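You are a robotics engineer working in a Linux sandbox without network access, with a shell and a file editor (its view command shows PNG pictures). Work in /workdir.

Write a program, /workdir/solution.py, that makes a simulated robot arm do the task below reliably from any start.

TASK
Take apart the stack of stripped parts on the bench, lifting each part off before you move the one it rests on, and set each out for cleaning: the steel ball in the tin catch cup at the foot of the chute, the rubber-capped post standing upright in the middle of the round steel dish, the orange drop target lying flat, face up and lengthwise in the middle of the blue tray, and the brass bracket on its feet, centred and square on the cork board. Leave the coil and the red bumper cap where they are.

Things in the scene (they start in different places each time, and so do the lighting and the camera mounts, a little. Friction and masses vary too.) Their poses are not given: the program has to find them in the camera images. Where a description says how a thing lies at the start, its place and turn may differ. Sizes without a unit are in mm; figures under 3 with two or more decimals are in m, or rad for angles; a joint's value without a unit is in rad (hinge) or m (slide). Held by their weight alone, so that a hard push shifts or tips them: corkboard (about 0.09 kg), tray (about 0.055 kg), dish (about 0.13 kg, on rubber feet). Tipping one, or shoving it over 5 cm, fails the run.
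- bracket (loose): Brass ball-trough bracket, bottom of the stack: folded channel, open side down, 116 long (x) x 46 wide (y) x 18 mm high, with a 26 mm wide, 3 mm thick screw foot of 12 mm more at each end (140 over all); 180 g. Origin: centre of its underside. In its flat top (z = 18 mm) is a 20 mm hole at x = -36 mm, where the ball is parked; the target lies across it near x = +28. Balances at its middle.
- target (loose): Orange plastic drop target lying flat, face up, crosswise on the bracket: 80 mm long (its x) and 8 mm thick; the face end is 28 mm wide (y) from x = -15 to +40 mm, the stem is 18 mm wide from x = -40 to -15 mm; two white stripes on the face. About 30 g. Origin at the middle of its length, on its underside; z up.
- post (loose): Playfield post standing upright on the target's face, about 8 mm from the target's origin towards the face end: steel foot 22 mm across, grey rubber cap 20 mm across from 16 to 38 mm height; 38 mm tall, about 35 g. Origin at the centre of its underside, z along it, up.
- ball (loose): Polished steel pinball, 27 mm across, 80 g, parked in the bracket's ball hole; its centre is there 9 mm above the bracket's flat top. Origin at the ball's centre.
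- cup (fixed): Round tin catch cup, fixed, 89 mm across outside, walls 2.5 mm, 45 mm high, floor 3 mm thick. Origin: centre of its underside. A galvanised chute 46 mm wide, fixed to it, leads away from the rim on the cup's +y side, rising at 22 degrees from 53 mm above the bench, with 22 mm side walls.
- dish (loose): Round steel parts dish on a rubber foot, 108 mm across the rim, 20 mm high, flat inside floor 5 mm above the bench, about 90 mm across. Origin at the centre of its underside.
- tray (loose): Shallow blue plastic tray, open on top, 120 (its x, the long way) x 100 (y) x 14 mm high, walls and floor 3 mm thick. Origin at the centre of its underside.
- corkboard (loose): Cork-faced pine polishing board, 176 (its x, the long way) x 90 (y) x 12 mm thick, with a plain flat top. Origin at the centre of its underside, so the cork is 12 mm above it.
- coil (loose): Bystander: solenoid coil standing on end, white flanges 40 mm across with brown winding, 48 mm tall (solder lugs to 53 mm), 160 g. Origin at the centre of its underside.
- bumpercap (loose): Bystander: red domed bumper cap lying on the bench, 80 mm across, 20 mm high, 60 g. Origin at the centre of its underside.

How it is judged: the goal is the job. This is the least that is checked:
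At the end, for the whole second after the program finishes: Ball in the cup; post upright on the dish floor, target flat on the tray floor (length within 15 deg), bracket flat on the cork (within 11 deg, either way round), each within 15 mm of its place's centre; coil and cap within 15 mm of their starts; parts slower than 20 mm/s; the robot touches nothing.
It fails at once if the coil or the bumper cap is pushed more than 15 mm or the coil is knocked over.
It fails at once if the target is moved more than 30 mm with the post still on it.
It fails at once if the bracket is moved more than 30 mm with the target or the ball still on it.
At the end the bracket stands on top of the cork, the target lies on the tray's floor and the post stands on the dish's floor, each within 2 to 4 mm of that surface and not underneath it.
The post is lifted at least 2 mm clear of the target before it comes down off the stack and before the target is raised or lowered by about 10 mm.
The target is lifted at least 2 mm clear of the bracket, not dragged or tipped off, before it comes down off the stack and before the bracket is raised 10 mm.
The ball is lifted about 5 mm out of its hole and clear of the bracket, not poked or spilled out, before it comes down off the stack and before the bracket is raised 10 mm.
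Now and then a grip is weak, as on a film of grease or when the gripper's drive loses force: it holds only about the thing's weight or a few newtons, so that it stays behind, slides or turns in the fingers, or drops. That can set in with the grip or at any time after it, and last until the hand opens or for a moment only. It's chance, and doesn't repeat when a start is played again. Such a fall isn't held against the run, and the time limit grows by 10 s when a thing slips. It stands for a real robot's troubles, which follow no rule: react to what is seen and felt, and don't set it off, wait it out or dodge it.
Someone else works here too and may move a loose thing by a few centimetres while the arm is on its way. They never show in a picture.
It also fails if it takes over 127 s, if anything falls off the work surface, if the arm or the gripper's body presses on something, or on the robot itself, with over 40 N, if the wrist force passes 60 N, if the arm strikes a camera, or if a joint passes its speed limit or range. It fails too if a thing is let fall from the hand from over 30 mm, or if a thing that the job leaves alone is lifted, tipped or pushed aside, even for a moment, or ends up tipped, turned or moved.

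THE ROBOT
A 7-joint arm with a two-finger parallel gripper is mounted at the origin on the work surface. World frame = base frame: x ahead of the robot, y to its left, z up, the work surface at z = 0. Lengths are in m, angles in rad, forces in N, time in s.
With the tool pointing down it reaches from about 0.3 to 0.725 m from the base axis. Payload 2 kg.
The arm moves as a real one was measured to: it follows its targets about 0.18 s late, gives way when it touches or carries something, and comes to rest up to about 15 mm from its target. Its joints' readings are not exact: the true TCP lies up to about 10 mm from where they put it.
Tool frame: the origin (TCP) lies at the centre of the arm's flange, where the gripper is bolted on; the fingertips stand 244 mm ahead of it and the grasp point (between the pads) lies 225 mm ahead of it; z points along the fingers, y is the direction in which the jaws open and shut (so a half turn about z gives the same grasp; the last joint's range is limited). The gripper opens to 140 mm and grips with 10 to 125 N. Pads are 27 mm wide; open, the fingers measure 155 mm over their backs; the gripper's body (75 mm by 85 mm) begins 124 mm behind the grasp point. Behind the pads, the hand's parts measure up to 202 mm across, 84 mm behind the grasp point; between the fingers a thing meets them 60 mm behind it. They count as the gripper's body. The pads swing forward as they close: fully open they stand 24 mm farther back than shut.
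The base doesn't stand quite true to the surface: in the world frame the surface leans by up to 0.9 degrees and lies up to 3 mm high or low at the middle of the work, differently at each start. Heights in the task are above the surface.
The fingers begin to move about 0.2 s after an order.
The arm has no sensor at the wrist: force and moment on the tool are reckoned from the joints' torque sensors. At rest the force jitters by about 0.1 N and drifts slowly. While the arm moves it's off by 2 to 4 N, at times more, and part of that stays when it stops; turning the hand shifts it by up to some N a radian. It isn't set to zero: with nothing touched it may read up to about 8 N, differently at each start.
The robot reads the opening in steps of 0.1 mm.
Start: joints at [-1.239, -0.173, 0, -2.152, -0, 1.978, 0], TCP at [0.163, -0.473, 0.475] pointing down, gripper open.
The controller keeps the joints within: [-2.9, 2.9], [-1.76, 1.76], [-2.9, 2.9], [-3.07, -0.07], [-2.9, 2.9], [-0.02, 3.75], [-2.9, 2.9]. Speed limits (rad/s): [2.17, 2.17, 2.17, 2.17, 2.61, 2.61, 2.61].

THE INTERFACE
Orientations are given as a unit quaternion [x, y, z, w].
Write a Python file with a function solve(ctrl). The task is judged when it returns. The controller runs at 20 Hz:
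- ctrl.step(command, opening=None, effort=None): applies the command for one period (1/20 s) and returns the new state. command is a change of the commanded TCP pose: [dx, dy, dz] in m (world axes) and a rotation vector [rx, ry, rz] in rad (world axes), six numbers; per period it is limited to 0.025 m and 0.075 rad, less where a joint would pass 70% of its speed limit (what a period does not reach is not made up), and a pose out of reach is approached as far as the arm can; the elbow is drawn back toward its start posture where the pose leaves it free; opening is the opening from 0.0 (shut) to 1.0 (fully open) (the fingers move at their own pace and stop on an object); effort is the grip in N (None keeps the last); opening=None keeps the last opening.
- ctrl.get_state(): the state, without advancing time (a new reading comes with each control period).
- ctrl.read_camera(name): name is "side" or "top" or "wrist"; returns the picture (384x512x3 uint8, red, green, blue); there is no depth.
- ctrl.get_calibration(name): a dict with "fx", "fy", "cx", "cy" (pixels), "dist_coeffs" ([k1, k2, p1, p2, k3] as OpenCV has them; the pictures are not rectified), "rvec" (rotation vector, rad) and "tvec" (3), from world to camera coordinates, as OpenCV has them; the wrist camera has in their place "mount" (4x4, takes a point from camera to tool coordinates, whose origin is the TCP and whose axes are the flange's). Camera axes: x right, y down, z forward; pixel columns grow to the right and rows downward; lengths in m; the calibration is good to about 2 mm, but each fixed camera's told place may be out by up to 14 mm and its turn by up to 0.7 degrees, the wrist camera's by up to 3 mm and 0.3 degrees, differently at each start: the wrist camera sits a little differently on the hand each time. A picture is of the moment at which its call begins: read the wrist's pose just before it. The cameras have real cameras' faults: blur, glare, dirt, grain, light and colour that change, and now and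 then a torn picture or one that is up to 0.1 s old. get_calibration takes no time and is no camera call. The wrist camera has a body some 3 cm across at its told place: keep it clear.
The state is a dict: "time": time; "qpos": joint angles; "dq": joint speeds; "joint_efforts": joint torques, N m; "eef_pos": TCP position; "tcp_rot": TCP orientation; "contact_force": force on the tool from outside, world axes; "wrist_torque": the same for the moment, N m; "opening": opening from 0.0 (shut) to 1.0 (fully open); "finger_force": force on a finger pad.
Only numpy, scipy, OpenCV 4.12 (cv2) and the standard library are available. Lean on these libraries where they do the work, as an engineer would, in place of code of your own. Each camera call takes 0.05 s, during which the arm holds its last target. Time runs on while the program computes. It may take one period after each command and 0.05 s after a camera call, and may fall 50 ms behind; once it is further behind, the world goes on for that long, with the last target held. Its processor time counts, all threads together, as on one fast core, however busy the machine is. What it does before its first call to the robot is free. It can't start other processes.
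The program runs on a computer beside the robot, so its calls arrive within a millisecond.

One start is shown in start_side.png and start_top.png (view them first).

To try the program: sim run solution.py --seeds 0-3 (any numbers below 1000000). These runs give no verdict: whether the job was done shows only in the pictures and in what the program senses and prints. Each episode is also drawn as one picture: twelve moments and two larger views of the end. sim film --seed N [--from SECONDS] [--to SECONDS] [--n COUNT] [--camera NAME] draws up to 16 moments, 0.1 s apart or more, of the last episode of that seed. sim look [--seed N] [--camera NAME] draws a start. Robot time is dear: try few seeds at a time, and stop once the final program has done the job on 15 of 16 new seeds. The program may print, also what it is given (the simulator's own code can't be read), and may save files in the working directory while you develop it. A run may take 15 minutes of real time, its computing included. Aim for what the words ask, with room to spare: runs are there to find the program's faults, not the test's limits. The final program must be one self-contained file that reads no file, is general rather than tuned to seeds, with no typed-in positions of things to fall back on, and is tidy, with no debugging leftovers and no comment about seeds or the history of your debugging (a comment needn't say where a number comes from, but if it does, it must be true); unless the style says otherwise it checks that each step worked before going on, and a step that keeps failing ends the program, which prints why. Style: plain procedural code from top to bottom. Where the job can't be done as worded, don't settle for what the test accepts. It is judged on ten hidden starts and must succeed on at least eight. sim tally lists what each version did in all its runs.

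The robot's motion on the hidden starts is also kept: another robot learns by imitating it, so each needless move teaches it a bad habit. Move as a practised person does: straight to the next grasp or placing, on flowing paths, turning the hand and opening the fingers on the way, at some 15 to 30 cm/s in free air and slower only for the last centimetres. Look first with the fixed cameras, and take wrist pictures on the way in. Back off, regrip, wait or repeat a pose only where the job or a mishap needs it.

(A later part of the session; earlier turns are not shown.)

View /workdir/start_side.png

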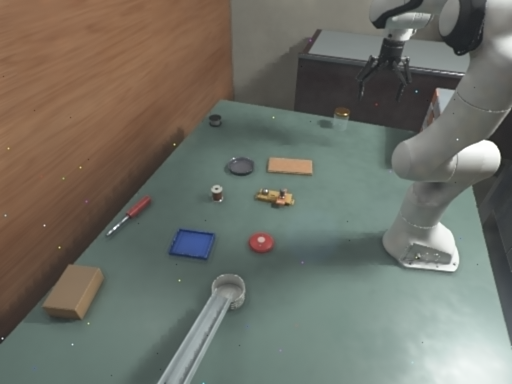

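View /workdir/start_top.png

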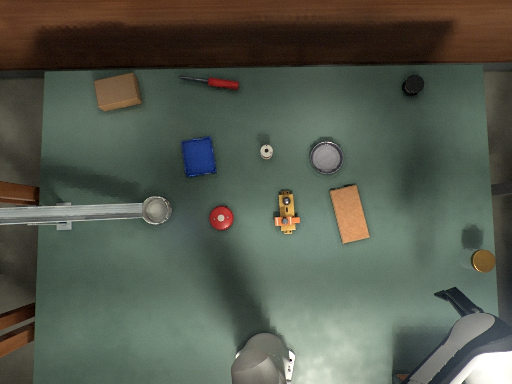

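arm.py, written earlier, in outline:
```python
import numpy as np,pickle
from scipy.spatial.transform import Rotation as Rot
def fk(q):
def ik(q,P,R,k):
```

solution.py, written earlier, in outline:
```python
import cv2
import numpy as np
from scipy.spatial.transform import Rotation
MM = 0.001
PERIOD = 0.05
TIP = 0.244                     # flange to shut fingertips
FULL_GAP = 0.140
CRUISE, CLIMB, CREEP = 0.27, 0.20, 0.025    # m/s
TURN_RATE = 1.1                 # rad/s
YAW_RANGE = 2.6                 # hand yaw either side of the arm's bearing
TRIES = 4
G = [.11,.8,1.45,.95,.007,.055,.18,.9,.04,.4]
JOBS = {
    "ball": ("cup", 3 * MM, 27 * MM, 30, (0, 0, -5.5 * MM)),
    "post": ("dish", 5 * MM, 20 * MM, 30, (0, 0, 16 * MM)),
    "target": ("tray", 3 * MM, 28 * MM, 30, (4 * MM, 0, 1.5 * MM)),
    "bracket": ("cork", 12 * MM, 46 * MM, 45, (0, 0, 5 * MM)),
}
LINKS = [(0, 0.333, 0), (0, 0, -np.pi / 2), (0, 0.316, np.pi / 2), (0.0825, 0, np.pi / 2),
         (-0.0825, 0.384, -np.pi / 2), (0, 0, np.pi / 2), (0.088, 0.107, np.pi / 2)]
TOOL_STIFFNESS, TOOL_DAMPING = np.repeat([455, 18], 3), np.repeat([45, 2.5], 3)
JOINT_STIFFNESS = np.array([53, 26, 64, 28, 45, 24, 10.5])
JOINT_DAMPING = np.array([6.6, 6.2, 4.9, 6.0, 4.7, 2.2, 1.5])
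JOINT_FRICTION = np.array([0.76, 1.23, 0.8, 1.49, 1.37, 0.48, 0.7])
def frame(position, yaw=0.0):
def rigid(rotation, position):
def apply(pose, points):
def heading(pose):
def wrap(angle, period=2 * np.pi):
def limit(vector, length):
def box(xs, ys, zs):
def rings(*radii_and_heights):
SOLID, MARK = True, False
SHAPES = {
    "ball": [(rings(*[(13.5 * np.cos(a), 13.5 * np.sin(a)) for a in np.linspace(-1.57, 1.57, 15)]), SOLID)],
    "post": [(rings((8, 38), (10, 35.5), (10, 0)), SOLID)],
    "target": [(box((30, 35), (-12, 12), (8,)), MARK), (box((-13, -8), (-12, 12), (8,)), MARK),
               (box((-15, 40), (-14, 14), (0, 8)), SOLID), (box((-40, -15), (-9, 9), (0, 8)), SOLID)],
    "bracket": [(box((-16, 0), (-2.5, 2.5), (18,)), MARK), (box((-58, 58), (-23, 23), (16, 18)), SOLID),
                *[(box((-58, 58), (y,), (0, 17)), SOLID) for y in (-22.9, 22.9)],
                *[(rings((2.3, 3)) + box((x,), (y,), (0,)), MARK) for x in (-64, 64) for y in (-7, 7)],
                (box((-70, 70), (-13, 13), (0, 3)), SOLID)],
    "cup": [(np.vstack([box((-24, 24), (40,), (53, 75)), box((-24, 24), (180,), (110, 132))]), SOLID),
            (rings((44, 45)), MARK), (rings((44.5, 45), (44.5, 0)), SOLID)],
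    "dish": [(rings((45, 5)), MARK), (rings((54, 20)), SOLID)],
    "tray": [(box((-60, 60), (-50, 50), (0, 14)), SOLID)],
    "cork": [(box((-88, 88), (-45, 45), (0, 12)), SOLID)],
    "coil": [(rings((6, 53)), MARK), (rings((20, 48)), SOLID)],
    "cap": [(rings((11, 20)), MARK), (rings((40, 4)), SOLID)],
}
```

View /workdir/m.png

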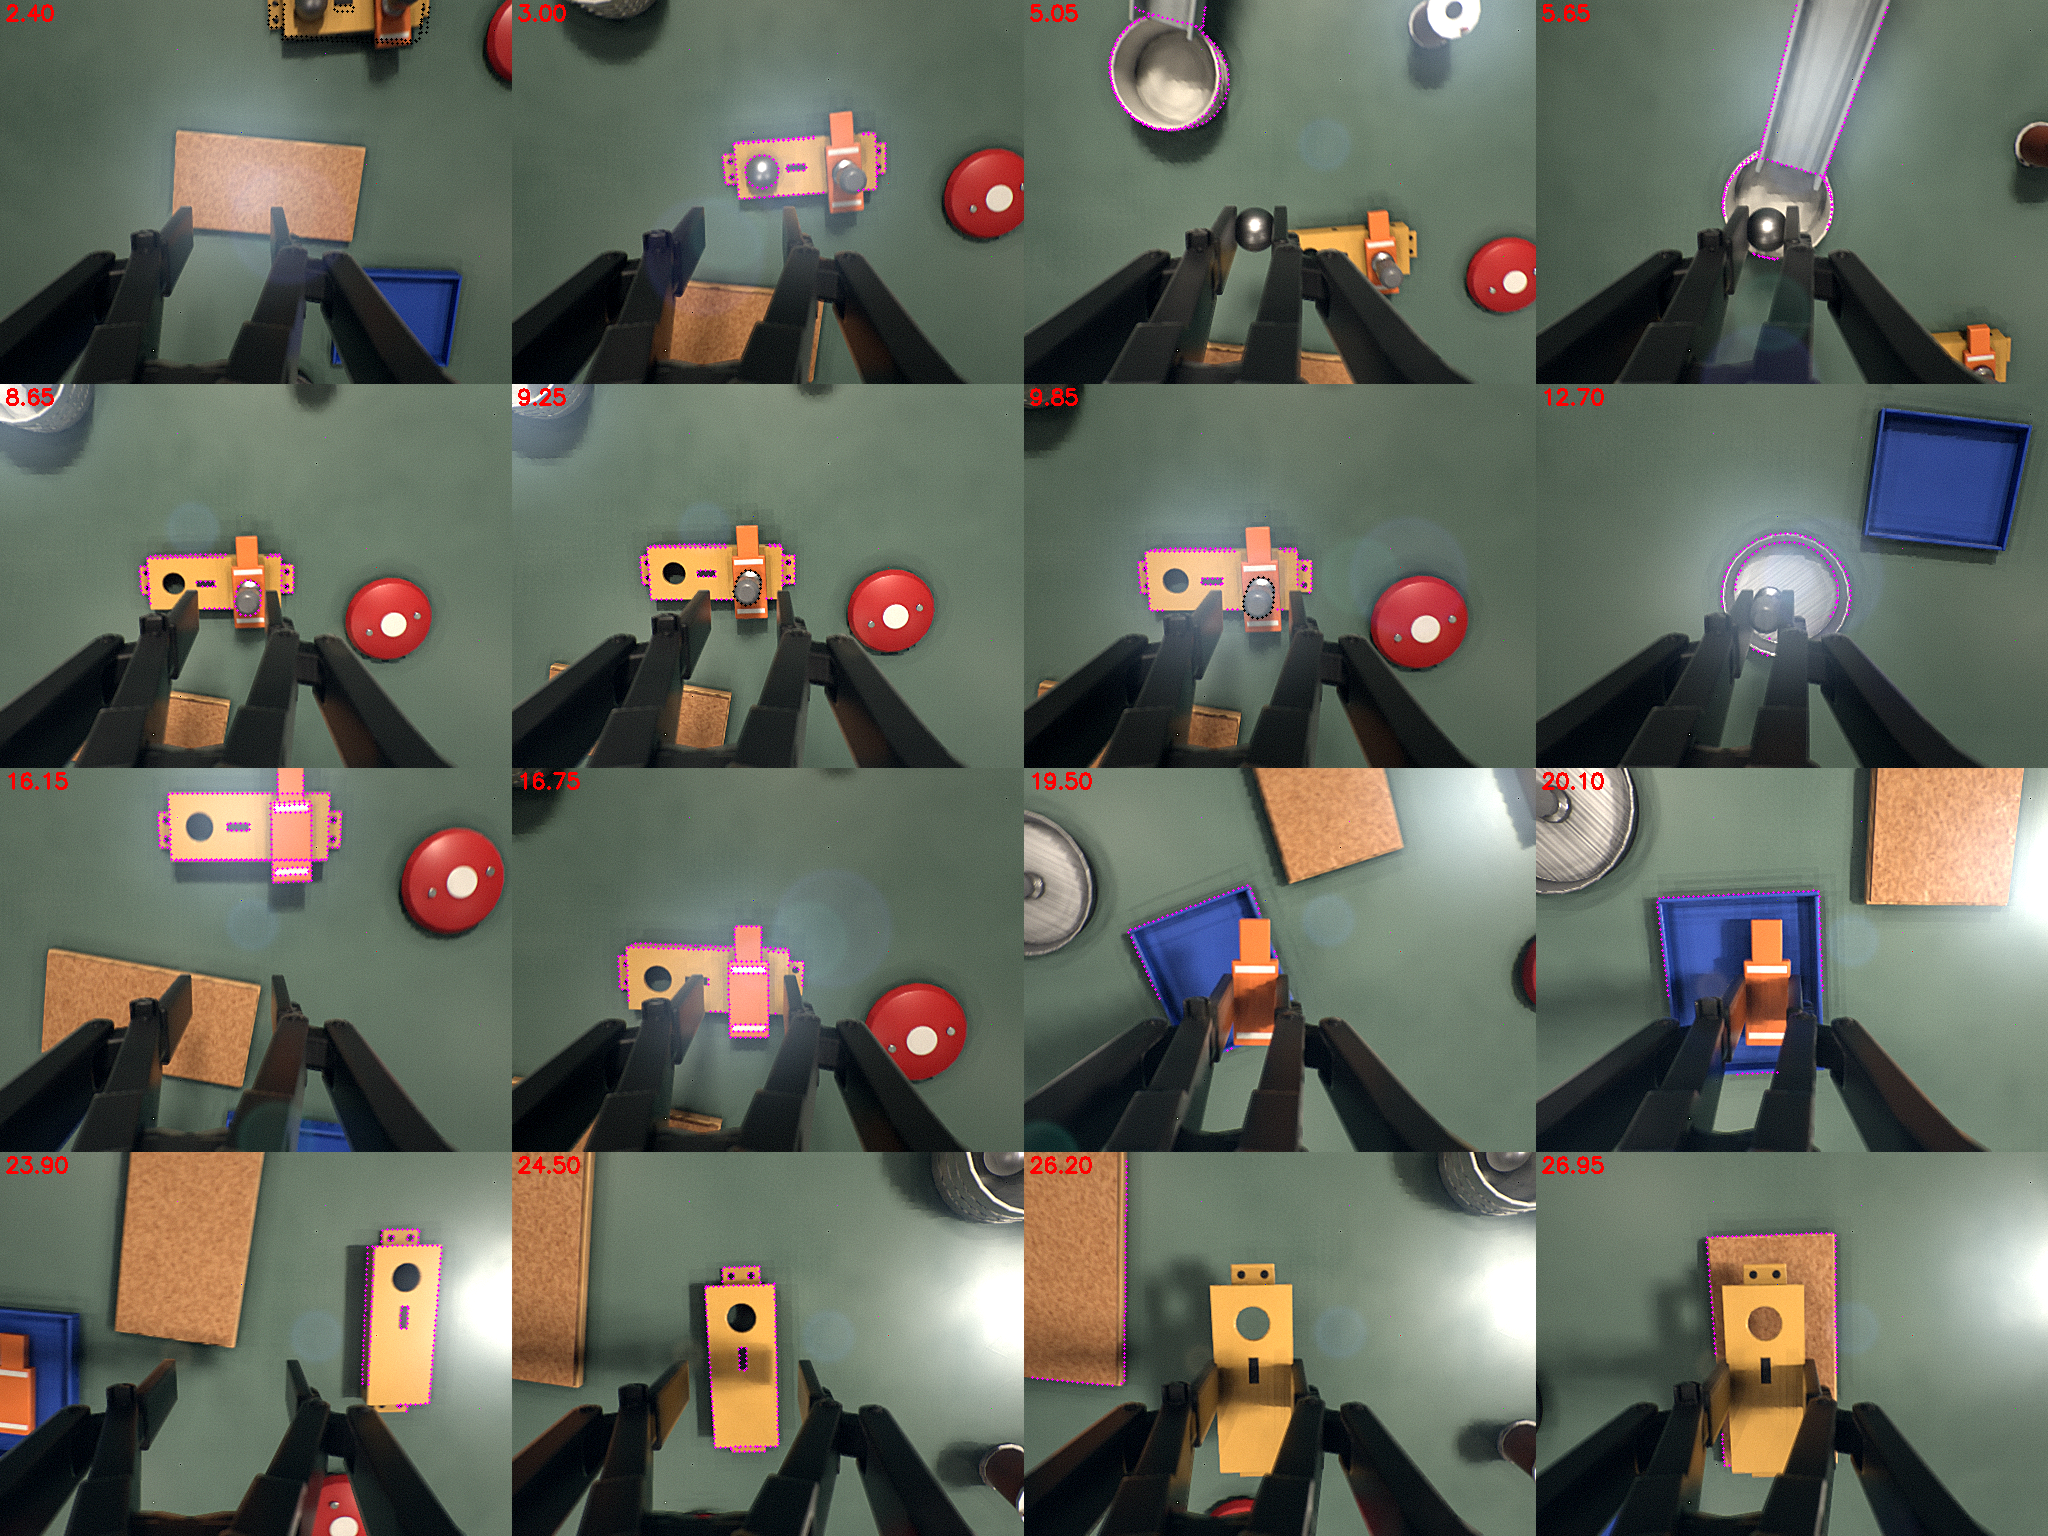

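```bash
cd /workdir; rm d/r6.pkl; cp d/armp.npy d/armp0.npy; python3 - <<'E'
import pickle
D=pickle.load(open('d/r5.pkl','rb'));pickle.dump(dict(steps=[s for s in D['steps'] if s[0]['time']<18.5]),open('d/s5.pkl','wb'))
E
OMP_NUM_THREADS=1 python3 an4.py d/s5.pkl; cp d/armp.npy d/armp2.npy
cat > reach.py <<'E'
import solution as S
from arm import *
lo=np.array([-2.9,-1.76,-2.9,-3.07,-2.9,-.02,-2.9]);hi=np.array([2.9,1.76,2.9,-.07,2.9,3.75,2.9])
def go(q,a,b,n=40):
    m=9;v=0
    for u in np.linspace(0,1,n):
        T=S.tool_for(a+(b-a)*u);p=q;q=ik(q,T[:3,3],T[:3,:3],.034);m=min(m,(q-lo).min(),(hi-q).min());v=max(v,np.abs(q-p).max())
    return q,m,v,np.linalg.norm(fk(q)[0][:3,3]-T[:3,3])
for r in (.35,.42,.5,.58,.66,.72):
    h=np.array([r,0,.08,0,0]);q,*_=go(Q0,np.array([.163,-.473,.231,-1.239,0]),h,90);print('r',r)
    for d in range(0,181,30):
        o=''
        for yaw,t in ((np.radians(d),.785),(np.radians(d-180),-.785)):
            if abs(yaw)>2.7: o+='   --   ';continue
            _,m,v,e=go(q,h,np.array([r,0,.01,yaw,t]));o+='  margin %.2f step %.2f err %.3f'%(m,v,e)
        print('  lean',d,'wrist r %.2f'%np.hypot(r+.25*np.cos(np.radians(d)),.25*np.sin(np.radians(d))),o)
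E
python3 reach.py
```

```text
[  0.048 404.253  17.543  41.322   2.473]
[[59.987 29.885 53.177 25.532 38.509 21.82  10.651]
 [ 8.634  6.286  4.565  6.04   4.636  2.31   1.662]
 [ 1.212  1.279  0.582  1.271  1.166  0.407  0.599]]
[ 0.036  1.232  0.365 -0.833  0.42  -0.187 -0.133  0.158]
[0.429 0.827 0.946 0.514 0.497 0.273 1.247]
r 0.35
  lean 0 wrist r 0.60   margin 0.24 step 0.03 err 0.000   --   
  lean 30 wrist r 0.58   margin 0.24 step 0.03 err 0.000  margin 0.06 step 0.10 err 0.000
  lean 60 wrist r 0.52   margin 0.24 step 0.03 err 0.000  margin 0.02 step 0.09 err 0.000
  lean 90 wrist r 0.43   margin 0.24 step 0.03 err 0.000  margin -0.04 step 0.08 err 0.000
  lean 120 wrist r 0.31   margin 0.20 step 0.06 err 0.000  margin -0.14 step 0.07 err 0.000
  lean 150 wrist r 0.18   margin -0.05 step 0.14 err 0.000  margin -0.26 step 0.13 err 0.000
  lean 180 wrist r 0.10    --     margin -1.03 step 0.11 err 0.000
r 0.42
  lean 0 wrist r 0.67   margin 0.45 step 0.03 err 0.000   --   
  lean 30 wrist r 0.65   margin 0.45 step 0.02 err 0.000  margin -0.23 step 0.13 err 0.000
  lean 60 wrist r 0.59   margin 0.45 step 0.02 err 0.000  margin 0.22 step 0.22 err 0.000
  lean 90 wrist r 0.49   margin 0.45 step 0.03 err 0.000  margin 0.16 step 0.09 err 0.000
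  lean 120 wrist r 0.37   margin 0.37 step 0.07 err 0.000  margin 0.06 step 0.07 err 0.000
  lean 150 wrist r 0.24   margin 0.14 step 0.14 err 0.000  margin -0.07 step 0.11 err 0.000
  lean 180 wrist r 0.17    --     margin -0.68 step 0.08 err 0.000
r 0.5
  lean 0 wrist r 0.75   margin 0.71 step 0.06 err 0.000   --   
  lean 30 wrist r 0.73   margin 0.71 step 0.03 err 0.000  margin -0.00 step 0.13 err 0.000
  lean 60 wrist r 0.66   margin 0.71 step 0.03 err 0.000  margin 0.17 step 0.12 err 0.000
  lean 90 wrist r 0.56   margin 0.71 step 0.03 err 0.000  margin 0.28 step 0.12 err 0.000
  lean 120 wrist r 0.43   margin 0.59 step 0.07 err 0.000  margin 0.34 step 0.13 err 0.000
  lean 150 wrist r 0.31   margin 0.36 step 0.14 err 0.000  margin 0.25 step 0.20 err 0.000
  lean 180 wrist r 0.25    --     margin -0.43 step 0.26 err 0.000
r 0.58
  lean 0 wrist r 0.83   margin -114.68 step 113.68 err 0.739   --   
  lean 30 wrist r 0.81   margin -0.33 step 0.70 err 0.020  margin -38.75 step 37.94 err 0.996
  lean 60 wrist r 0.74   margin 0.83 step 0.03 err 0.000  margin 0.37 step 0.11 err 0.000
  lean 90 wrist r 0.63   margin 1.00 step 0.04 err 0.000  margin 0.46 step 0.10 err 0.000
  lean 120 wrist r 0.50   margin 0.82 step 0.07 err 0.000  margin 0.48 step 0.10 err 0.000
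  lean 150 wrist r 0.38   margin 0.59 step 0.14 err 0.000  margin 0.33 step 0.14 err 0.000
  lean 180 wrist r 0.33    --     margin -0.24 step 0.09 err 0.000
r 0.66
  lean 0 wrist r 0.91   margin -850.07 step 825.30 err 0.462   --   
  lean 30 wrist r 0.89   margin -5.24 step 5.67 err 0.154  margin -13.68 step 13.77 err 1.280
  lean 60 wrist r 0.81   margin -229.22 step 184.68 err 1.286  margin -0.18 step 0.62 err 0.071
  lean 90 wrist r 0.71   margin 0.84 step 0.04 err 0.000  margin 0.65 step 0.09 err 0.000
  lean 120 wrist r 0.58   margin 0.99 step 0.07 err 0.000  margin 0.67 step 0.09 err 0.000
  lean 150 wrist r 0.46   margin 0.83 step 0.14 err 0.000  margin 0.34 step 0.14 err 0.000
  lean 180 wrist r 0.41    --     margin -0.07 step 0.05 err 0.000
r 0.72
  lean 0 wrist r 0.97   margin -101.41 step 89.35 err 0.714   --   
  lean 30 wrist r 0.94   margin -420.12 step 138.82 err 0.692  margin -49.75 step 34.98 err 0.995
  lean 60 wrist r 0.87   margin -106.32 step 69.26 err 1.015  margin -12.02 step 17.56 err 0.731
  lean 90 wrist r 0.76   margin -55.59 step 34.20 err 0.675  margin 0.72 step 0.09 err 0.000
  lean 120 wrist r 0.63   margin 0.60 step 0.06 err 0.000  margin 0.84 step 0.07 err 0.000
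  lean 150 wrist r 0.52   margin 0.80 step 0.14 err 0.000  margin 0.44 step 0.08 err 0.000
  lean 180 wrist r 0.47    --     margin 0.05 step 0.04 err 0.000
```

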